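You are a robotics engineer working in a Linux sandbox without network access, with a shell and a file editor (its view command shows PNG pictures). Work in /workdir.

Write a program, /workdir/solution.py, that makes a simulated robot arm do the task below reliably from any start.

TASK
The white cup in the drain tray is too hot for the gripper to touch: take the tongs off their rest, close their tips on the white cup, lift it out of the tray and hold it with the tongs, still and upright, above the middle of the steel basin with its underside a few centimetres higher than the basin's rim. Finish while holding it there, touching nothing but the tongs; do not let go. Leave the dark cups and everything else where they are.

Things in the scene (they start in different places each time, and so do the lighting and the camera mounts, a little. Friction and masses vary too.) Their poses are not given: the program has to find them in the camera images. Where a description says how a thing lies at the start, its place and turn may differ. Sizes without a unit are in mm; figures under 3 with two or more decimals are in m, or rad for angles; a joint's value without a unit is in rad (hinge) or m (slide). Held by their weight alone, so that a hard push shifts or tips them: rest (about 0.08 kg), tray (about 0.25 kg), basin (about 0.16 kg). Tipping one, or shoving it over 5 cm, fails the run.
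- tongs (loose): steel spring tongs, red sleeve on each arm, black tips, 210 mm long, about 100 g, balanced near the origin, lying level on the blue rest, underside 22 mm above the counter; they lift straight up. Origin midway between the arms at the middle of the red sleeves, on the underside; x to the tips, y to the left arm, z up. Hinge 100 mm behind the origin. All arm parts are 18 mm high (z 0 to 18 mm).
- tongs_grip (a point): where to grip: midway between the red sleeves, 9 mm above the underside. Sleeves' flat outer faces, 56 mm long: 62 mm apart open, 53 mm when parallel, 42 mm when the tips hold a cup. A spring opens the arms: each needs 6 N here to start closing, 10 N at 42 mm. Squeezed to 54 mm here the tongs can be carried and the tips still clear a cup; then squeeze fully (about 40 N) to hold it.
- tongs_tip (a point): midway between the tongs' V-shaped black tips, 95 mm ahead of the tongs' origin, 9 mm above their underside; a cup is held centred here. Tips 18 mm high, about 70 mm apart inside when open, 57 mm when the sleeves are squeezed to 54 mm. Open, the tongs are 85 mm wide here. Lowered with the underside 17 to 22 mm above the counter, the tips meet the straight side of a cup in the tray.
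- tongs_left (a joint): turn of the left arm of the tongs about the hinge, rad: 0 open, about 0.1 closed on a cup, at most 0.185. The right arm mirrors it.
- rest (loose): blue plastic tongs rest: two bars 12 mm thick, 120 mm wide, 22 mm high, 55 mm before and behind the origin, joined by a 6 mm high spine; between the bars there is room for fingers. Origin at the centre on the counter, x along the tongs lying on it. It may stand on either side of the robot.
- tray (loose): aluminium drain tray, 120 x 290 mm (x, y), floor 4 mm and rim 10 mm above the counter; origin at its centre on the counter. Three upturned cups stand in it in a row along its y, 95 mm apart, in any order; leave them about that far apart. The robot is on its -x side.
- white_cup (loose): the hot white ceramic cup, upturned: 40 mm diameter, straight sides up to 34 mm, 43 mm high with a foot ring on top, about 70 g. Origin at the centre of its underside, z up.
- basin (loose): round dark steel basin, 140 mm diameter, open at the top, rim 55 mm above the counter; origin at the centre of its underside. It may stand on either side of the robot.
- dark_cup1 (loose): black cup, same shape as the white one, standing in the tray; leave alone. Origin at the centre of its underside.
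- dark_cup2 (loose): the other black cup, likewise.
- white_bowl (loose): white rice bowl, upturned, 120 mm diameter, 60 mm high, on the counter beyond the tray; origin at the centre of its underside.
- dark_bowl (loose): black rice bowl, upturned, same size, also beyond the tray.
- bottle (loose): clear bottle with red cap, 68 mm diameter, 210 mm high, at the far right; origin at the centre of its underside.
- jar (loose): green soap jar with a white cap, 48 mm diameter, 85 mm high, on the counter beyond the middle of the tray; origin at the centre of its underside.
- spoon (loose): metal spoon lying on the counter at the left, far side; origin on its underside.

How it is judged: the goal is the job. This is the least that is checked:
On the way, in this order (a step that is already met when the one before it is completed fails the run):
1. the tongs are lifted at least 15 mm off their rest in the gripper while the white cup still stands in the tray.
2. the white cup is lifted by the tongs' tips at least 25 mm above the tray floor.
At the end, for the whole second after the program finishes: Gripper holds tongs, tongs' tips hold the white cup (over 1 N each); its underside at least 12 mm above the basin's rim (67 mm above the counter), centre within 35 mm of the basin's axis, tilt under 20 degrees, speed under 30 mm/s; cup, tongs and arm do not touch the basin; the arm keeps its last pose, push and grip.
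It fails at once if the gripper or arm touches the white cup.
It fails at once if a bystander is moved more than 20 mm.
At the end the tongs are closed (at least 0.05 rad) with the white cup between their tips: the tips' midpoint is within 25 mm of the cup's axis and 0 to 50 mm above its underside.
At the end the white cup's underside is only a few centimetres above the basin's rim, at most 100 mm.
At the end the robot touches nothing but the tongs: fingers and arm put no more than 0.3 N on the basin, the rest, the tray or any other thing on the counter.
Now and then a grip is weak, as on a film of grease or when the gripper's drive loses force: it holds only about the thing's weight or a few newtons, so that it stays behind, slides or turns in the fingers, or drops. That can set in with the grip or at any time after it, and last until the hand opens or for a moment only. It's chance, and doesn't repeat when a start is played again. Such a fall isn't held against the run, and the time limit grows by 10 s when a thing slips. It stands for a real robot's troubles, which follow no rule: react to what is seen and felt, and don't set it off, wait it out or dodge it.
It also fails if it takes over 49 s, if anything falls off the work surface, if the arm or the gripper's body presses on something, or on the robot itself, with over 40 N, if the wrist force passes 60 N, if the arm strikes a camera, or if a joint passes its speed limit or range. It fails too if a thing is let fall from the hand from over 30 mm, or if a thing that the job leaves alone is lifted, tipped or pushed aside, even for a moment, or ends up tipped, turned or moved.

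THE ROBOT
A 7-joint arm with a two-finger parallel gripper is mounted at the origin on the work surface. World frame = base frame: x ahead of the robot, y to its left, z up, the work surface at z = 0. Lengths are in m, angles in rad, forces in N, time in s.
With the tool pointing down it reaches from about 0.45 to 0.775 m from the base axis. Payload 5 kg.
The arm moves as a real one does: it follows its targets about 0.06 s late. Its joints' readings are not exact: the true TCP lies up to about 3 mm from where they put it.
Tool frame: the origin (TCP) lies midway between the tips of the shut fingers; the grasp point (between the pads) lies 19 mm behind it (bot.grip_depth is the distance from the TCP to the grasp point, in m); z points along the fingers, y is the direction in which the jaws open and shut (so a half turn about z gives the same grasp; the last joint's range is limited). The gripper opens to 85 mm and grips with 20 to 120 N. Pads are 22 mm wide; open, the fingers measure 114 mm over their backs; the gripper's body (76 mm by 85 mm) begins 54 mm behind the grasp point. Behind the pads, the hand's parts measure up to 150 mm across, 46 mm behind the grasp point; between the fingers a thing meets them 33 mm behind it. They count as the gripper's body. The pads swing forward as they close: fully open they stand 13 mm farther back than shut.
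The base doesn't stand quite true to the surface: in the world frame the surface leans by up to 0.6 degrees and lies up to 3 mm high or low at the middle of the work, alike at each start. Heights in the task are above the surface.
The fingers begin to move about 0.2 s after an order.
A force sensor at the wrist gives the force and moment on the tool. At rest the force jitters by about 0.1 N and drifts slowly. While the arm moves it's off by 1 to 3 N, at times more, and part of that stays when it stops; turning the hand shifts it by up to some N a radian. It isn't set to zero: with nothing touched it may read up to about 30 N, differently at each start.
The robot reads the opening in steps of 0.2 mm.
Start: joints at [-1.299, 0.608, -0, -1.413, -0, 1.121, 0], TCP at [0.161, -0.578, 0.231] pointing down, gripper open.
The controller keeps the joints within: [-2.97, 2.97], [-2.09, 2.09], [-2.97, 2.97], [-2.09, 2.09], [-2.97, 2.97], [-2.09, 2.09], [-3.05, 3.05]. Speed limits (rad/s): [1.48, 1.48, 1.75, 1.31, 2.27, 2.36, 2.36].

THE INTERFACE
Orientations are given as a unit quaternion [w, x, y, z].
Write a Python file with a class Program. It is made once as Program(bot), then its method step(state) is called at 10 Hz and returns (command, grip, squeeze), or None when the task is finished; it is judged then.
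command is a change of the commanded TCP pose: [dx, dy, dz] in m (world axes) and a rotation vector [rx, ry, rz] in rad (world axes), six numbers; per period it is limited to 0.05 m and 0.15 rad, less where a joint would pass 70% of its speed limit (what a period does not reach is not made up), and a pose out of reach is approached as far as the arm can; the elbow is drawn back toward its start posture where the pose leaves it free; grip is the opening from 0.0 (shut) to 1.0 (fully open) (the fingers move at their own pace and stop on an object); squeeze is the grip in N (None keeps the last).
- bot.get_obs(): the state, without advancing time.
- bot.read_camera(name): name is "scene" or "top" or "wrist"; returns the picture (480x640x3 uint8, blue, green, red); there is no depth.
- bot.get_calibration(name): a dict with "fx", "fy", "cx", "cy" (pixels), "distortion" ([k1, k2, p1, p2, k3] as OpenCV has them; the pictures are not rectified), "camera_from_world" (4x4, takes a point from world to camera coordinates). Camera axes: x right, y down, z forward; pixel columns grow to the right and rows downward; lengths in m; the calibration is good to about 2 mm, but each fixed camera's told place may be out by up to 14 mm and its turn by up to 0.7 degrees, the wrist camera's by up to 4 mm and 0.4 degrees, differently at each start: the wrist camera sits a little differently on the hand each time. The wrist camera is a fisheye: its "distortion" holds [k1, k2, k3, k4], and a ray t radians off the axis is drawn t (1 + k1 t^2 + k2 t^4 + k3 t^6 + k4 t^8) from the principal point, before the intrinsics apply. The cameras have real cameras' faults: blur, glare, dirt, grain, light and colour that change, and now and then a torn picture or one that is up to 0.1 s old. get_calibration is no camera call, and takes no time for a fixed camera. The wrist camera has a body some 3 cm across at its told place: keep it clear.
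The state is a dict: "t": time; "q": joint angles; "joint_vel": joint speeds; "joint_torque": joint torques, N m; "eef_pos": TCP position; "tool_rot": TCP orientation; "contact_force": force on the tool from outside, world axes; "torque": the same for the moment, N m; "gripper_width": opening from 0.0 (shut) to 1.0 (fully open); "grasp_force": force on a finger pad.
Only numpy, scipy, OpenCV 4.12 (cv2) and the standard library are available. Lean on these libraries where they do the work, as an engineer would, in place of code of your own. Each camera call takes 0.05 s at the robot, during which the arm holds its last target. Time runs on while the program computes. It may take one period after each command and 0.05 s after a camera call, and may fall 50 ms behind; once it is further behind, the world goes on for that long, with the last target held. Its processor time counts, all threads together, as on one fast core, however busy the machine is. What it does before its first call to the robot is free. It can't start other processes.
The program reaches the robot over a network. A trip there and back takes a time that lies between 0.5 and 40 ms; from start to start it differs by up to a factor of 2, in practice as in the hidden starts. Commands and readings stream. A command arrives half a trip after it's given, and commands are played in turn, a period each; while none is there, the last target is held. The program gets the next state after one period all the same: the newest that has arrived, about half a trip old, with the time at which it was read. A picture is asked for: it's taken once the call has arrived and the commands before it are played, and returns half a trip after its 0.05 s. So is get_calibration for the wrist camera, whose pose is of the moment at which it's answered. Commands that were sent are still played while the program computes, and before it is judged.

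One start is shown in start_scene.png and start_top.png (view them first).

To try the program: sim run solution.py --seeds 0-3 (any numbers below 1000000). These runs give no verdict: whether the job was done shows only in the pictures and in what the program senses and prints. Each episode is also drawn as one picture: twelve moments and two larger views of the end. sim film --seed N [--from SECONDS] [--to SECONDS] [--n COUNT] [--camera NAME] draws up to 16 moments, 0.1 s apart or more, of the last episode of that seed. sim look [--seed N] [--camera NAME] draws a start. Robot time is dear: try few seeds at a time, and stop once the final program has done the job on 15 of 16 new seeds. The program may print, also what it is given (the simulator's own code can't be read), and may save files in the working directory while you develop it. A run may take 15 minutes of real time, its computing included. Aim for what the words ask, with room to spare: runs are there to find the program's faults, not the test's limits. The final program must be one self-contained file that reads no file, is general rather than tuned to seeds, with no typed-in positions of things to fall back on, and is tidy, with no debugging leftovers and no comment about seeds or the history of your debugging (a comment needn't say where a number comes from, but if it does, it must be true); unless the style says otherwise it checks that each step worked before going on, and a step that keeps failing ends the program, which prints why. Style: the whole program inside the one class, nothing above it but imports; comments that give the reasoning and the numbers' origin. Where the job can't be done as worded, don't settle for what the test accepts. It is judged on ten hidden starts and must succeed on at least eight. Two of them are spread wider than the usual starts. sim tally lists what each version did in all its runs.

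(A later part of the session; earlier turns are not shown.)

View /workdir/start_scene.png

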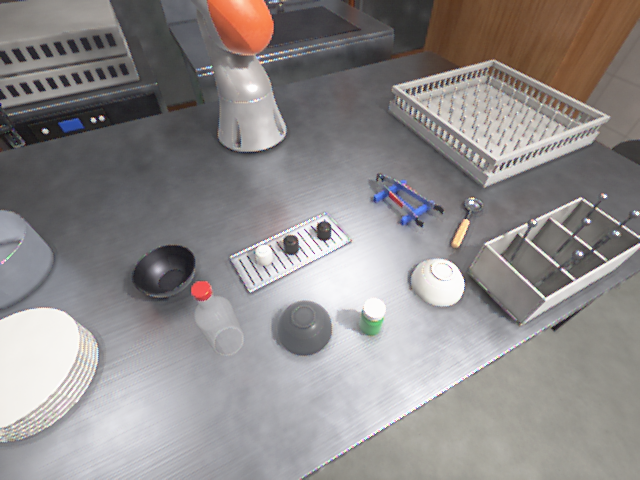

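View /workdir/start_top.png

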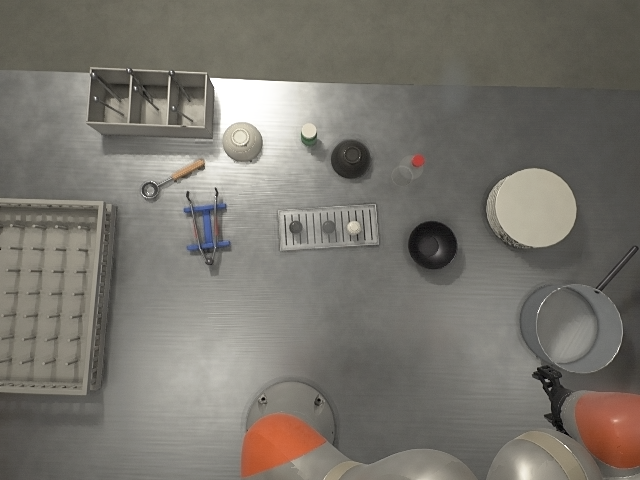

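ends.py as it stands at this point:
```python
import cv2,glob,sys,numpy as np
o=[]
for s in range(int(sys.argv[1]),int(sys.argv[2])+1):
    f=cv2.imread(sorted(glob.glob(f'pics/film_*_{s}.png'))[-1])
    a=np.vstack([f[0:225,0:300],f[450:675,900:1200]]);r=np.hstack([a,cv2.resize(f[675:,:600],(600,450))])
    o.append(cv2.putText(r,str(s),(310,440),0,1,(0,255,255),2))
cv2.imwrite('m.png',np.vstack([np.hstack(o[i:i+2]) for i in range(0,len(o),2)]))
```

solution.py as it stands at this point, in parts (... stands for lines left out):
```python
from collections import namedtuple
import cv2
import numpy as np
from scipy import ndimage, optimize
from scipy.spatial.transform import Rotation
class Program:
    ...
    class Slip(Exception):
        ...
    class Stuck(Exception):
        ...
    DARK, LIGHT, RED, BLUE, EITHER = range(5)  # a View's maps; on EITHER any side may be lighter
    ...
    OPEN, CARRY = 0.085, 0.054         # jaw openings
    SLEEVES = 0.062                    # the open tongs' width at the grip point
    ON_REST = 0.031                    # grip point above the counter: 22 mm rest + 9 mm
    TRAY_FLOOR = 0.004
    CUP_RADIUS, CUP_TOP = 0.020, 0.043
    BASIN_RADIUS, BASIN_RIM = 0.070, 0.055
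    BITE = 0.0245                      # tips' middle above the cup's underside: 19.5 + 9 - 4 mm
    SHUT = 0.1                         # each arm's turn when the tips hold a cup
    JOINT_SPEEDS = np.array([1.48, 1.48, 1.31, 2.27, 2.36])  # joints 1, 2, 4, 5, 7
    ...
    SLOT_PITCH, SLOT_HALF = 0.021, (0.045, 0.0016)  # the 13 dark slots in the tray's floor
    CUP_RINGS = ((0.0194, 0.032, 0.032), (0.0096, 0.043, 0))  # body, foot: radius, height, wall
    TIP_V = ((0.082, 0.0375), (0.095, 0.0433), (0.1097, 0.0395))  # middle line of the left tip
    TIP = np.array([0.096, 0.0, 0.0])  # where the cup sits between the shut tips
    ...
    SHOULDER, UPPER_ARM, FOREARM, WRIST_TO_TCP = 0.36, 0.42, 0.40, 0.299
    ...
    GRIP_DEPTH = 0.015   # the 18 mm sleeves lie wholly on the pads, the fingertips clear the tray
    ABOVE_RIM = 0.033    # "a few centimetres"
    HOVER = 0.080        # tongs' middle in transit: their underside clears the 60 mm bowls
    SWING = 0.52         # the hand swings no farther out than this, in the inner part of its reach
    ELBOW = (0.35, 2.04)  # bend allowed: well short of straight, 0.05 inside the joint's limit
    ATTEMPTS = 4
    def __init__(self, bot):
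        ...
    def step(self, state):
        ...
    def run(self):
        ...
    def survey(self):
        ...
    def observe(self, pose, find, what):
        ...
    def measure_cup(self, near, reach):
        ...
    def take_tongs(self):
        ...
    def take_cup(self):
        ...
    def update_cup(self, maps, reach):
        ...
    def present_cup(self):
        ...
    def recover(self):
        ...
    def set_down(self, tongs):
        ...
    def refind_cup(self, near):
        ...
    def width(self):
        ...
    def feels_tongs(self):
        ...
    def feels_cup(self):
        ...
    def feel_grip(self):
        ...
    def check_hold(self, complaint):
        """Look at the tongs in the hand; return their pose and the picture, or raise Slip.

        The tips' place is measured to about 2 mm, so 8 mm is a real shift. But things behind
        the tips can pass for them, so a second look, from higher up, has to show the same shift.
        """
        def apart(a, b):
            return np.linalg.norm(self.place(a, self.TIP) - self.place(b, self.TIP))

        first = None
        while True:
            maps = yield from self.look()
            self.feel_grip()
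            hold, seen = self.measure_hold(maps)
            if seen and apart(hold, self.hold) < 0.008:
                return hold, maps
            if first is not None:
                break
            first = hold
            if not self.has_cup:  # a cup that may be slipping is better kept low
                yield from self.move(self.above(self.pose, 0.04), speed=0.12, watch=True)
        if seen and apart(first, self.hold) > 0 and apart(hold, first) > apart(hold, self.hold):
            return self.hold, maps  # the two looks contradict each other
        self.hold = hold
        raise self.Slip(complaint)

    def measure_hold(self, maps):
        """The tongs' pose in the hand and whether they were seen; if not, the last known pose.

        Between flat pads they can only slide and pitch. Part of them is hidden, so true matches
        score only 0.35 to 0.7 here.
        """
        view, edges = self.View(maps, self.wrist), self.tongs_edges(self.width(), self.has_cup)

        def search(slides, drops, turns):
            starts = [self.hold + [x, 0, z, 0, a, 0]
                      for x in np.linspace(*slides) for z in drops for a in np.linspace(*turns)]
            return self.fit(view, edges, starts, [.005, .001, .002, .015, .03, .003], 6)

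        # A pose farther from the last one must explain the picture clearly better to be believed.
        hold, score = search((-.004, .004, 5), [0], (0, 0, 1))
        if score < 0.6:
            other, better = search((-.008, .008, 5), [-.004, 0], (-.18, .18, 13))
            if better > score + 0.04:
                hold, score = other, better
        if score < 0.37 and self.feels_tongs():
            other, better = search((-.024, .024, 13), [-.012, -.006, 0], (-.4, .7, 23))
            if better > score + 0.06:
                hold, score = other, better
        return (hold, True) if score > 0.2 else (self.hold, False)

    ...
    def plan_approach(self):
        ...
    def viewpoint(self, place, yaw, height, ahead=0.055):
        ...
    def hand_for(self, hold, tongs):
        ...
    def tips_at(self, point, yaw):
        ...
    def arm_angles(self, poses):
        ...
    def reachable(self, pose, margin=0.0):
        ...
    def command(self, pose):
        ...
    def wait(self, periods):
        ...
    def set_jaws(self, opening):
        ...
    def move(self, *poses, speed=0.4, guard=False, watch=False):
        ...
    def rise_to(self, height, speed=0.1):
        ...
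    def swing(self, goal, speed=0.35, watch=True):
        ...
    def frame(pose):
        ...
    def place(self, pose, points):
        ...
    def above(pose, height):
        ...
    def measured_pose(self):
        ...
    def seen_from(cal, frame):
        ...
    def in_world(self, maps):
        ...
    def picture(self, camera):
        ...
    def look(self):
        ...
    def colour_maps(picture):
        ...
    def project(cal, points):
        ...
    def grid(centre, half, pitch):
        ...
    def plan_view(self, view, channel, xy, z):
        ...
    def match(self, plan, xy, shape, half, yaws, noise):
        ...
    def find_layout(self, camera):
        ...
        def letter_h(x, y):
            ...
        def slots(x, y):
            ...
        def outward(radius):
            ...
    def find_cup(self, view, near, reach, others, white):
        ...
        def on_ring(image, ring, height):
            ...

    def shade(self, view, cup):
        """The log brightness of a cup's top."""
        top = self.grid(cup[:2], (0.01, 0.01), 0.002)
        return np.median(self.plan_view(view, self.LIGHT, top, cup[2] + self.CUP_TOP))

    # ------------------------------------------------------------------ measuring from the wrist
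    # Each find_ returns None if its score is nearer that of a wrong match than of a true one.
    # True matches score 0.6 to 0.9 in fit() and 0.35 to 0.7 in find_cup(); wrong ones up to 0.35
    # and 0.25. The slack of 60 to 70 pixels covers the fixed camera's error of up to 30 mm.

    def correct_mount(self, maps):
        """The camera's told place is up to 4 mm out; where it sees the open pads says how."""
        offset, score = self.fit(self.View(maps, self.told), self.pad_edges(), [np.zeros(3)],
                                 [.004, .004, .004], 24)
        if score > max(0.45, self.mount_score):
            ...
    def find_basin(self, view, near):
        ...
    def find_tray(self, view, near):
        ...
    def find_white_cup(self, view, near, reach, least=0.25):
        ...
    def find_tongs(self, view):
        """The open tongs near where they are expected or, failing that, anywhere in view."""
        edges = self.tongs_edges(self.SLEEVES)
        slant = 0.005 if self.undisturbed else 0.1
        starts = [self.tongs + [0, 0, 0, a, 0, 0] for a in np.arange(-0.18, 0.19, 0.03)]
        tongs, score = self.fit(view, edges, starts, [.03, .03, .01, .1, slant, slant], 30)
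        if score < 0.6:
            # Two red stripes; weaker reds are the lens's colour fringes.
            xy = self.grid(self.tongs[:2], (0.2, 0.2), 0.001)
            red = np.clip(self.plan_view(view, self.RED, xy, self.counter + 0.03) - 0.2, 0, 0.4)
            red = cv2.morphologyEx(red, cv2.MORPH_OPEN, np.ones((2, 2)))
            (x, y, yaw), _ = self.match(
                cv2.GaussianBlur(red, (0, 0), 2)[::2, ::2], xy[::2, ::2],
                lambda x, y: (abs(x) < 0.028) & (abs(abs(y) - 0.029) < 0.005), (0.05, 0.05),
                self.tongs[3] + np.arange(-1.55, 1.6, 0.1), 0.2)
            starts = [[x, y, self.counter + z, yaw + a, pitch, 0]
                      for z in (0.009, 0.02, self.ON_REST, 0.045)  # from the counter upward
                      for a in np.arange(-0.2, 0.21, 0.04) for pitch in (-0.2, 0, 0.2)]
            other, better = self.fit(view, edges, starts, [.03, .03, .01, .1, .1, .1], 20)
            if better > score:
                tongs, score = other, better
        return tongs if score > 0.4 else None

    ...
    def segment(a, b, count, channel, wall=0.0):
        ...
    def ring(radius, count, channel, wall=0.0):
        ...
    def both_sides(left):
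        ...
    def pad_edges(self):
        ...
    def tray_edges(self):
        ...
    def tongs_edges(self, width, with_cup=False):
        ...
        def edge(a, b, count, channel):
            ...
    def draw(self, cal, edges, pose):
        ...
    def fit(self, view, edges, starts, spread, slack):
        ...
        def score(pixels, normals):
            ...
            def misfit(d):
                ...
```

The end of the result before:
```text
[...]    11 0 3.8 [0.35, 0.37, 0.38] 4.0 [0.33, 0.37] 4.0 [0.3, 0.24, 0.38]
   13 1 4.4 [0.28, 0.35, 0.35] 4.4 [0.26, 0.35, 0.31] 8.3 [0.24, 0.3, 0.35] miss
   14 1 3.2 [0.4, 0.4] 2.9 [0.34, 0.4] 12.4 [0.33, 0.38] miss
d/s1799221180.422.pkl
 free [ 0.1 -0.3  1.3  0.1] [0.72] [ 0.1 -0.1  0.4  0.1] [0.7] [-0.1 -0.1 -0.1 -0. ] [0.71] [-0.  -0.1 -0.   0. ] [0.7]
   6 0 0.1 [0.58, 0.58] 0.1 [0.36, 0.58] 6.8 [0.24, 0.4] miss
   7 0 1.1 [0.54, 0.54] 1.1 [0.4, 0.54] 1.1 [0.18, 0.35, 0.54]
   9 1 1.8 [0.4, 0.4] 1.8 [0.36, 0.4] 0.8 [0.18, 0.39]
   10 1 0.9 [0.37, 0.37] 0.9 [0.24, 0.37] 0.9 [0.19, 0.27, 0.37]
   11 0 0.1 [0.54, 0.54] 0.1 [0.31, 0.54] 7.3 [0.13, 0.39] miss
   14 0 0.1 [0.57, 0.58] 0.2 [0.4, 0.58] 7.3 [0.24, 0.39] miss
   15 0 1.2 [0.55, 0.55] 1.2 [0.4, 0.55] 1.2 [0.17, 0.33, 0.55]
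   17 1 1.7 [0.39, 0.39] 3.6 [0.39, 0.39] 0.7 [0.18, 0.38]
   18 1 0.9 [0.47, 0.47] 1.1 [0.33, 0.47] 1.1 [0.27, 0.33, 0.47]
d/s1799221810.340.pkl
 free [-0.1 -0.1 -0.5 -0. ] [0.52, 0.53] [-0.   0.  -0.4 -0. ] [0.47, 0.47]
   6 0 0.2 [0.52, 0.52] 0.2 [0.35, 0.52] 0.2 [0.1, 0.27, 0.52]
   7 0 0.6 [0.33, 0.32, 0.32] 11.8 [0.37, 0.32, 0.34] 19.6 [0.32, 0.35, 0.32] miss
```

```bash
cd /workdir; python3 - <<'E'
s=open('solution.py').read()
def rep(a,b,n=1):
    global s
    assert s.count(a)==n,(a,s.count(a))
    s=s.replace(a,b)
def sec(a,b,new):
    global s
    i=s.index(a);j=s.index(b,i);s=s[:i]+new+s[j:]
sec("        first = None\n","        raise self.Slip(complaint)",'''        holds = []
        for _ in range(2):
            if holds and not self.has_cup:  # a cup that may be slipping is better kept low
                yield from self.move(self.above(self.pose, 0.04), speed=0.12, watch=True)
            maps = yield from self.look()
            self.feel_grip()
            hold, seen = self.measure_hold(maps)
            if seen and apart(hold, self.hold) < 0.008:
                return hold, maps
            holds.append(hold)
        if seen and apart(*holds) > apart(hold, self.hold):
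            return self.hold, maps  # the two looks contradict each other
        self.hold = hold
''')
sec("        hold, score = search((-.004","        return (hold, True)",'''        hold, score = search((-.004, .004, 5), [0], (0, 0, 1))
        shifted = False
        if score < 0.55:
            other, better = search((-.008, .008, 5), [-.004, 0], (-.18, .18, 13))
            if better > score + 0.04:
                hold, score, shifted = other, better, True
        if (shifted or score < 0.35) and self.feels_tongs():
            other, better = search((-.024, .024, 13), [-.012, -.006, 0], (-.4, .7, 23))
            if better > score + (0 if shifted else 0.06):
                hold, score = other, better
''')
rep("score only 0.35 to 0.7 here.","score only 0.3 to 0.6 here.")
rep("True matches score 0.6 to 0.9 in fit() and 0.35 to 0.7 in find_cup(); wrong ones up to 0.35\n    # and 0.25.","True matches score 0.45 to 0.9 in fit() and 0.33 to 0.7 in find_cup(); wrong ones up to 0.35\n    # and 0.25.")
rep("# Each find_ returns None if its score is nearer that of a wrong match than of a true one.","# A find_ returns None if its score is as low as that of a wrong match.")
rep("        if score < 0.6:\n            # Two red","        if score < 0.55:\n            # Two red")
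rep("            if better > score:\n                tongs, score","            if better > score + 0.03:\n                tongs, score")
rep("return tongs if score > 0.4 else None","return tongs if score > 0.37 else None")
open('solution.py','w').write(s)
E
python3 -m pyflakes solution.py; awk 'length>100{print FNR": "length}' solution.py
OMP_NUM_THREADS=1 python3 a.py > o.txt; grep -c '^   ' o.txt; grep -E 'pkl|miss|FALSE' o.txt | grep -B1 -E 'miss|FALSE'; sim run solution.py --seeds 2004
```

```text
87
d/s1799219060.424.pkl
   10 1 1.1 [0.49, 0.49] 5.1 [0.48, 0.49] 11.3 [0.35, 0.35] miss
--
d/s1799220662.307.pkl
   7 0 27.2 [0.22, 0.37, 0.48] 27.1 [0.17, 0.37, 0.48] 27.2 [0.48, 0.49] FALSE miss
   9 1 28.7 [0.24, 0.39, 0.39] 28.6 [0.2, 0.24, 0.39] 28.7 [0.39, 0.39] FALSE miss
   10 1 22.5 [0.27, 0.42, 0.42] 22.7 [0.26, 0.27, 0.42] 23.2 [0.43, 0.42] FALSE miss
   11 1 25.6 [0.3, 0.53, 0.54] 23.9 [0.25, 0.34, 0.54] 25.6 [0.54, 0.54] FALSE miss
d/s1799221023.635.pkl
   10 0 0.5 [0.37, 0.37] 12.7 [0.34, 0.37, 0.39] 8.8 [0.26, 0.39, 0.37] miss
--
d/s1799221810.340.pkl
   7 0 0.6 [0.33, 0.32, 0.32] 11.8 [0.37, 0.32] 19.6 [0.32, 0.35, 0.32] miss
seed 2004: ran (23.44 s, 3.63 s of it while the program computed)
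  peaks (forces smoothed over 0.04 s; joint_speed as a share of its limit): {'wrist_N': 13.33, 'joint_speed': 0.57}
  printed:
    Holding the white cup above the basin.
seed 2004 drawn, picture: /workdir/pics/film_47_2004.png
1 run
```

```bash
cd /workdir; sim run solution.py --seeds 3000-3007 | grep -v drawn; python3 ends.py 3000 3007
```

View /workdir/m.png

```text
seed 3000: ran (20.2 s, 1.35 s of it while the program computed)
  peaks (forces smoothed over 0.04 s; joint_speed as a share of its limit): {'wrist_N': 10.82, 'joint_speed': 0.57}
  printed:
    Holding the white cup above the basin.
seed 3001: ran (20.66 s, 1.34 s of it while the program computed)
  peaks (forces smoothed over 0.04 s; joint_speed as a share of its limit): {'wrist_N': 11.0, 'joint_speed': 0.6}
  printed:
    Holding the white cup above the basin.
seed 3002: ran (20.5 s, 1.19 s of it while the program computed)
  peaks (forces smoothed over 0.04 s; joint_speed as a share of its limit): {'wrist_N': 8.21, 'joint_speed': 0.58}
  printed:
    Holding the white cup above the basin.
seed 3003: ran (21.87 s, 1.09 s of it while the program computed)
  peaks (forces smoothed over 0.04 s; joint_speed as a share of its limit): {'wrist_N': 9.79, 'joint_speed': 0.57}
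  printed:
    Holding the white cup above the basin.
seed 3004: ran (22.8 s, 1.3 s of it while the program computed)
  peaks (forces smoothed over 0.04 s; joint_speed as a share of its limit): {'wrist_N': 9.41, 'joint_speed': 0.59}
  printed:
    Holding the white cup above the basin.
seed 3005: ran (19.8 s, 1.44 s of it while the program computed)
  peaks (forces smoothed over 0.04 s; joint_speed as a share of its limit): {'wrist_N': 12.16, 'joint_speed': 0.6}
  printed:
    Holding the white cup above the basin.
seed 3006: ran (20.02 s, 1.45 s of it while the program computed)
  peaks (forces smoothed over 0.04 s; joint_speed as a share of its limit): {'wrist_N': 9.11, 'joint_speed': 0.56}
  printed:
    Holding the white cup above the basin.
seed 3007: ran (21.17 s, 1.75 s of it while the program computed)
  peaks (forces smoothed over 0.04 s; joint_speed as a share of its limit): {'wrist_N': 9.4, 'joint_speed': 0.58}
  printed:
    Holding the white cup above the basin.
8 run
```

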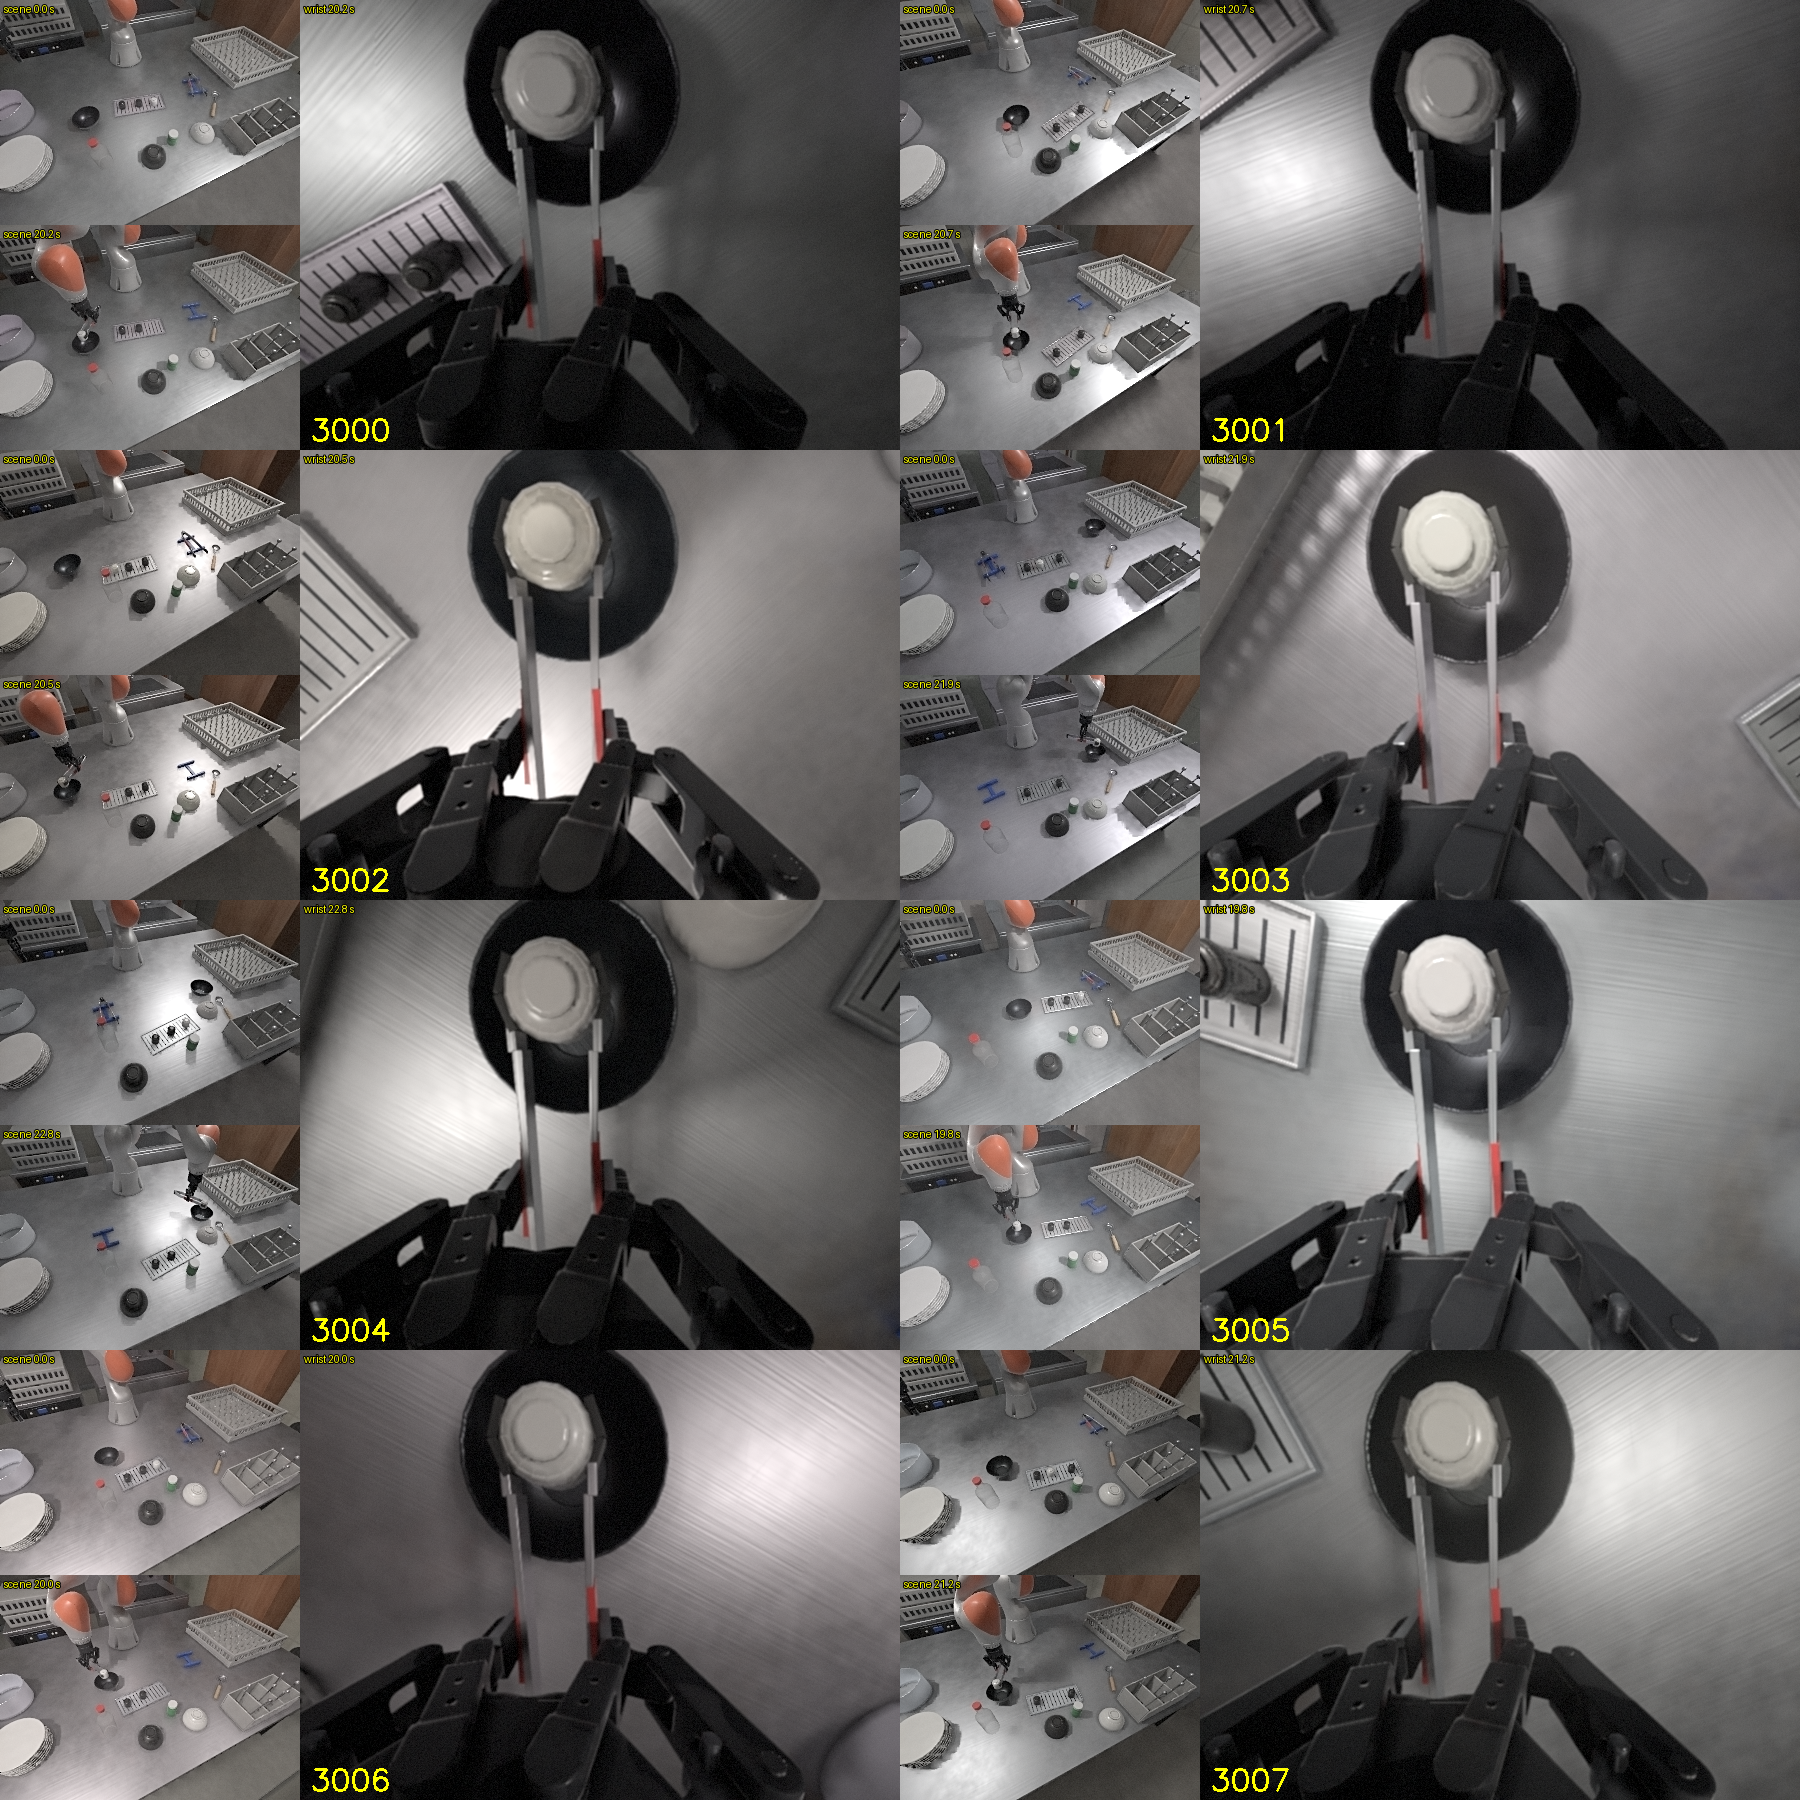

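```bash
cd /workdir; sim run solution.py --seeds 3008-3015 | grep -v drawn; python3 ends.py 3008 3015
```

View /workdir/m.png

```text
seed 3008: ran (21.85 s, 1.23 s of it while the program computed)
  peaks (forces smoothed over 0.04 s; joint_speed as a share of its limit): {'wrist_N': 12.11, 'joint_speed': 0.59}
  printed:
    Holding the white cup above the basin.
seed 3009: ran (20.7 s, 0.98 s of it while the program computed)
  peaks (forces smoothed over 0.04 s; joint_speed as a share of its limit): {'wrist_N': 10.23, 'joint_speed': 0.58}
  printed:
    Holding the white cup above the basin.
seed 3010: ran (20.07 s, 1.12 s of it while the program computed)
  peaks (forces smoothed over 0.04 s; joint_speed as a share of its limit): {'wrist_N': 10.18, 'joint_speed': 0.6}
  printed:
    Holding the white cup above the basin.
seed 3011: ran (21.53 s, 1.25 s of it while the program computed)
  peaks (forces smoothed over 0.04 s; joint_speed as a share of its limit): {'wrist_N': 9.7, 'joint_speed': 0.57}
  printed:
    Holding the white cup above the basin.
seed 3012: ran (19.69 s, 0.97 s of it while the program computed)
  peaks (forces smoothed over 0.04 s; joint_speed as a share of its limit): {'wrist_N': 10.88, 'joint_speed': 0.58}
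  printed:
    Holding the white cup above the basin.
seed 3013: ran (20.06 s, 1.21 s of it while the program computed)
  peaks (forces smoothed over 0.04 s; joint_speed as a share of its limit): {'wrist_N': 9.97, 'joint_speed': 0.57}
  printed:
    Holding the white cup above the basin.
seed 3014: ran (19.83 s, 1.15 s of it while the program computed)
  peaks (forces smoothed over 0.04 s; joint_speed as a share of its limit): {'wrist_N': 8.93, 'joint_speed': 0.6}
  printed:
    Holding the white cup above the basin.
seed 3015: ran (22.77 s, 1.86 s of it while the program computed)
  peaks (forces smoothed over 0.04 s; joint_speed as a share of its limit): {'wrist_N': 8.48, 'joint_speed': 0.59}
  printed:
    Holding the white cup above the basin.
8 run
```

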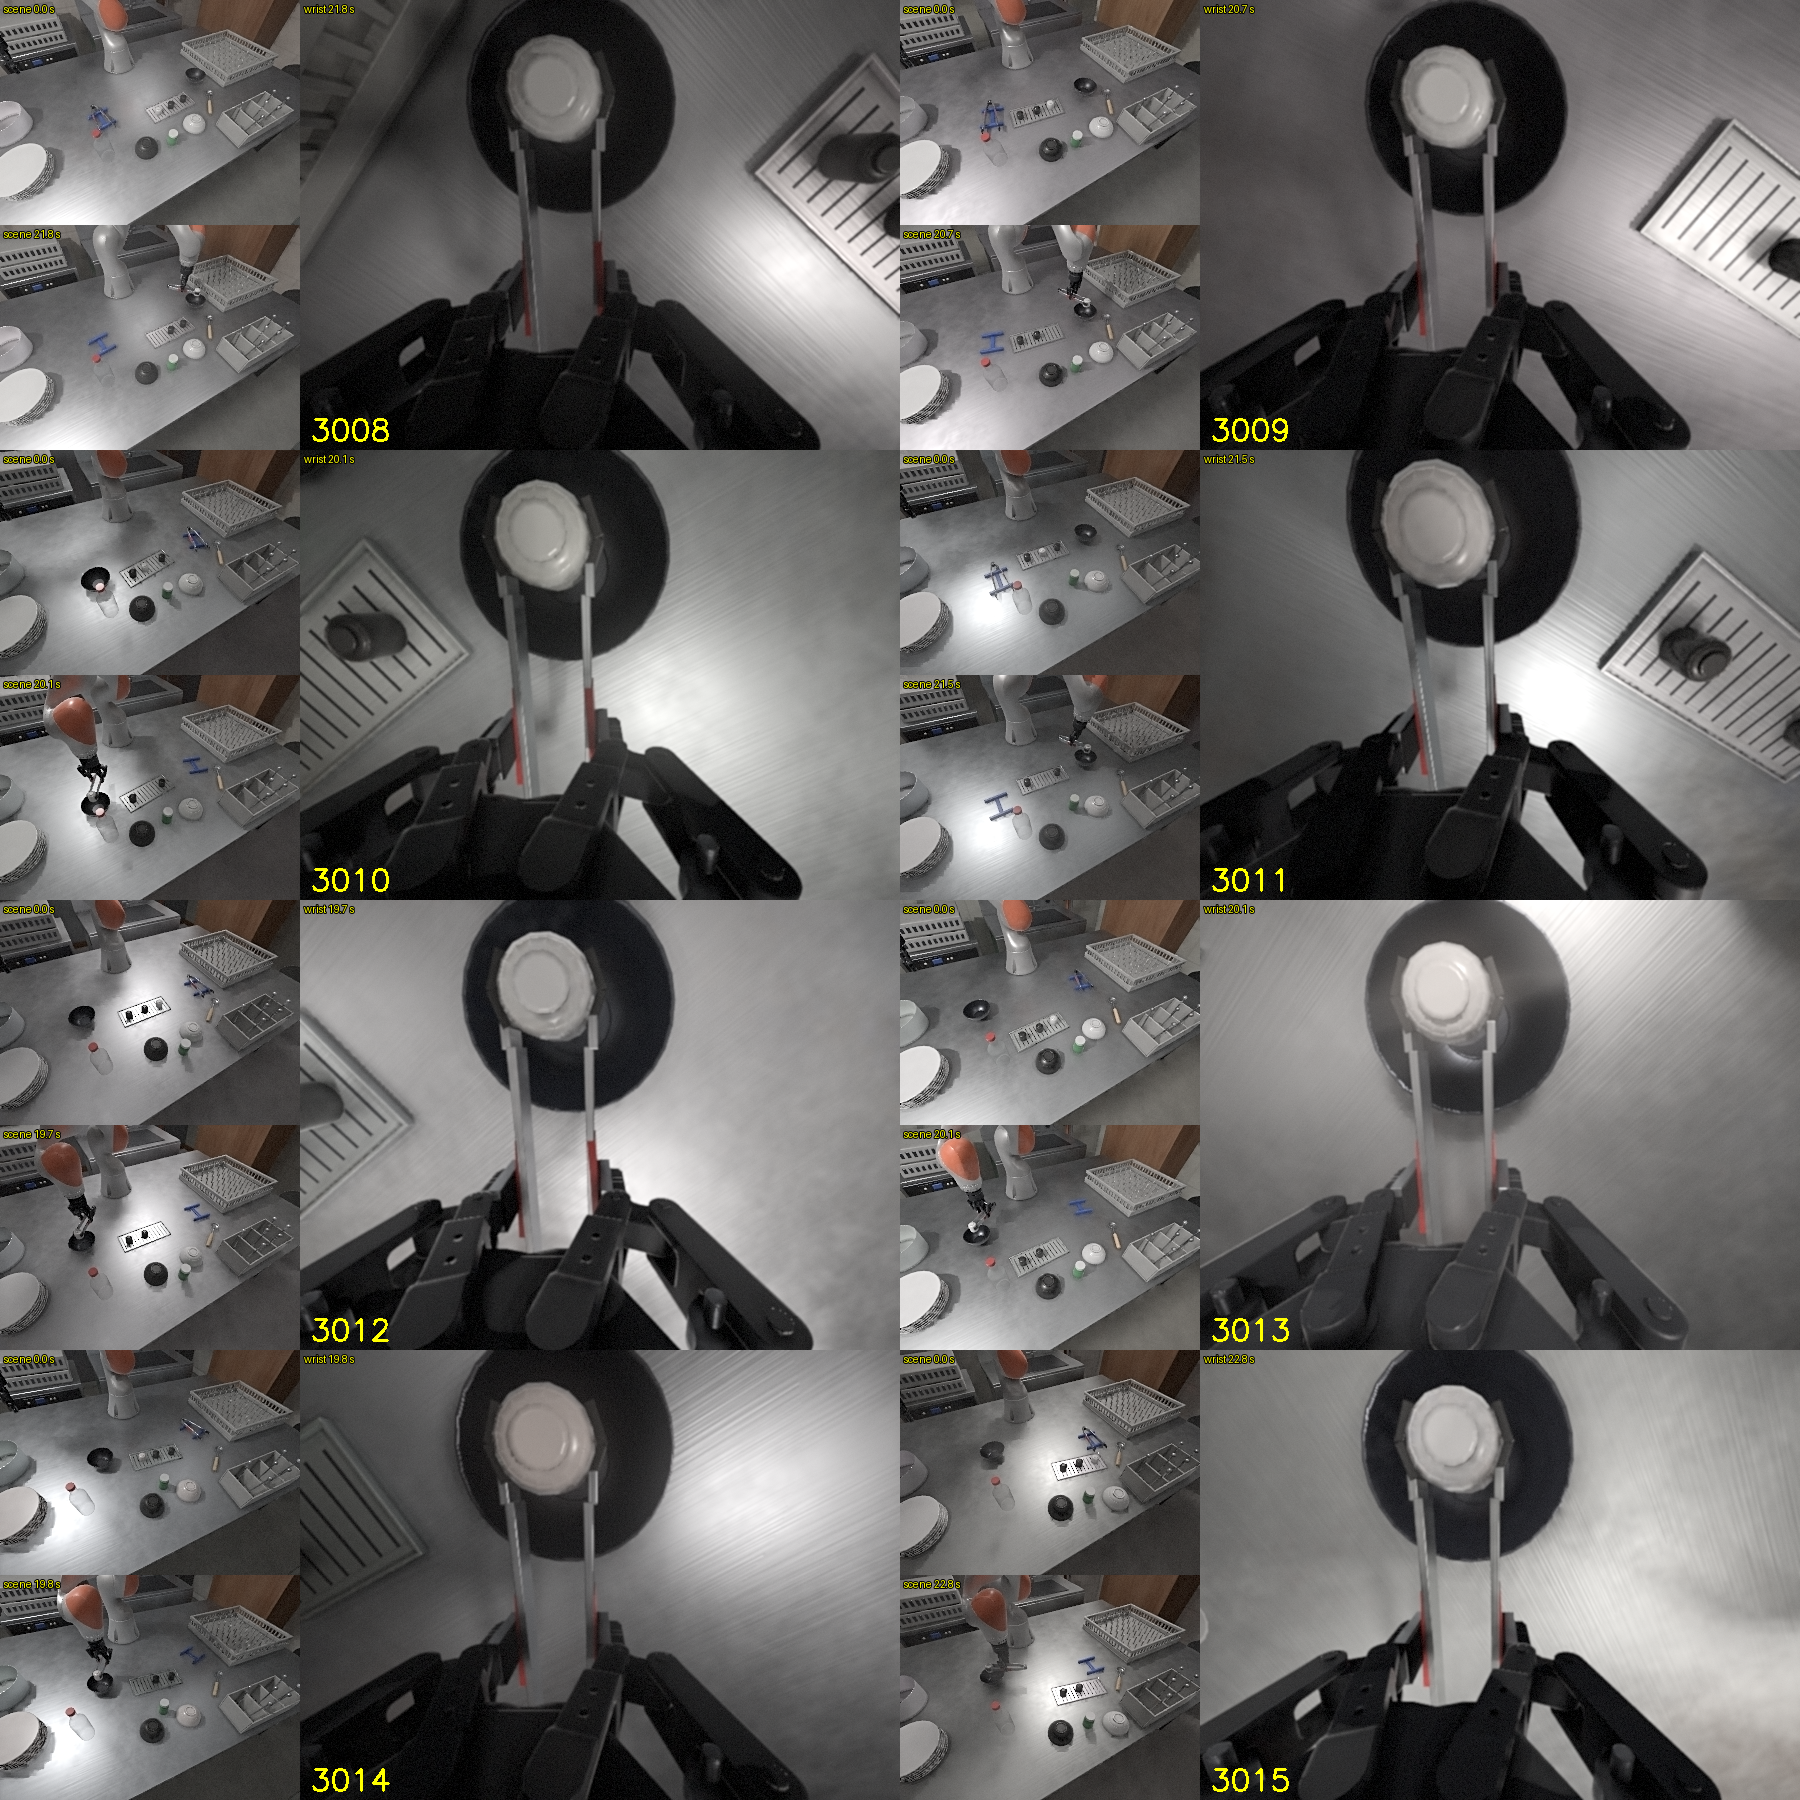

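```bash
cd /workdir && sim tally | tail -40; python -c "import ast;ast.parse(open('solution.py').read());print('ok')"; wc -l solution.py
```

```text
versions 1-8: 21 runs
version 9, t_false.py: 1 runs, on seeds 14; peak wrist force 9 N, highest fall 1 mm, largest shift of a thing to be left alone 0 mm
version 10, t_stay.py: 1 runs, on seeds 15; peak wrist force 11 N, highest fall 0 mm, largest shift of a thing to be left alone 0 mm
version 11, t_both.py: 1 runs, on seeds 16; peak wrist force 12 N, highest fall 37 mm, largest shift of a thing to be left alone 0 mm
version 12, t_false.py: 1 runs, on seeds 17; peak wrist force 12 N, highest fall 1 mm, largest shift of a thing to be left alone 0 mm
version 13, t_cup.py: 1 runs, on seeds 19; peak wrist force 10 N, highest fall 58 mm, largest shift of a thing to be left alone 0 mm
version 14, t_droop.py: 1 runs, on seeds 18; peak wrist force 9 N, highest fall 0 mm, largest shift of a thing to be left alone 0 mm
version 15, t_tongs.py: 1 runs, on seeds 37; peak wrist force 17 N, highest fall 37 mm, largest shift of a thing to be left alone 0 mm
version 16, t_false.py: 1 runs, on seeds 39; peak wrist force 10 N, highest fall 1 mm, largest shift of a thing to be left alone 0 mm
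version 17, solution.py: 8 runs, on seeds 1000-1007; peak wrist force 12 N, highest fall 0 mm, largest shift of a thing to be left alone 3 mm
version 18, solution.py: 8 runs, on seeds 2000-2007; peak wrist force 13 N, highest fall 1 mm, largest shift of a thing to be left alone 0 mm
version 19, t.py: 1 runs, on seeds 2004; peak wrist force 13 N, highest fall 0 mm, largest shift of a thing to be left alone 0 mm
version 20, solution.py as it stands: 17 runs, on seeds 2004,3000-3015; peak wrist force 13 N, highest fall 0 mm, largest shift of a thing to be left alone 0 mm
ok
885 solution.py
```

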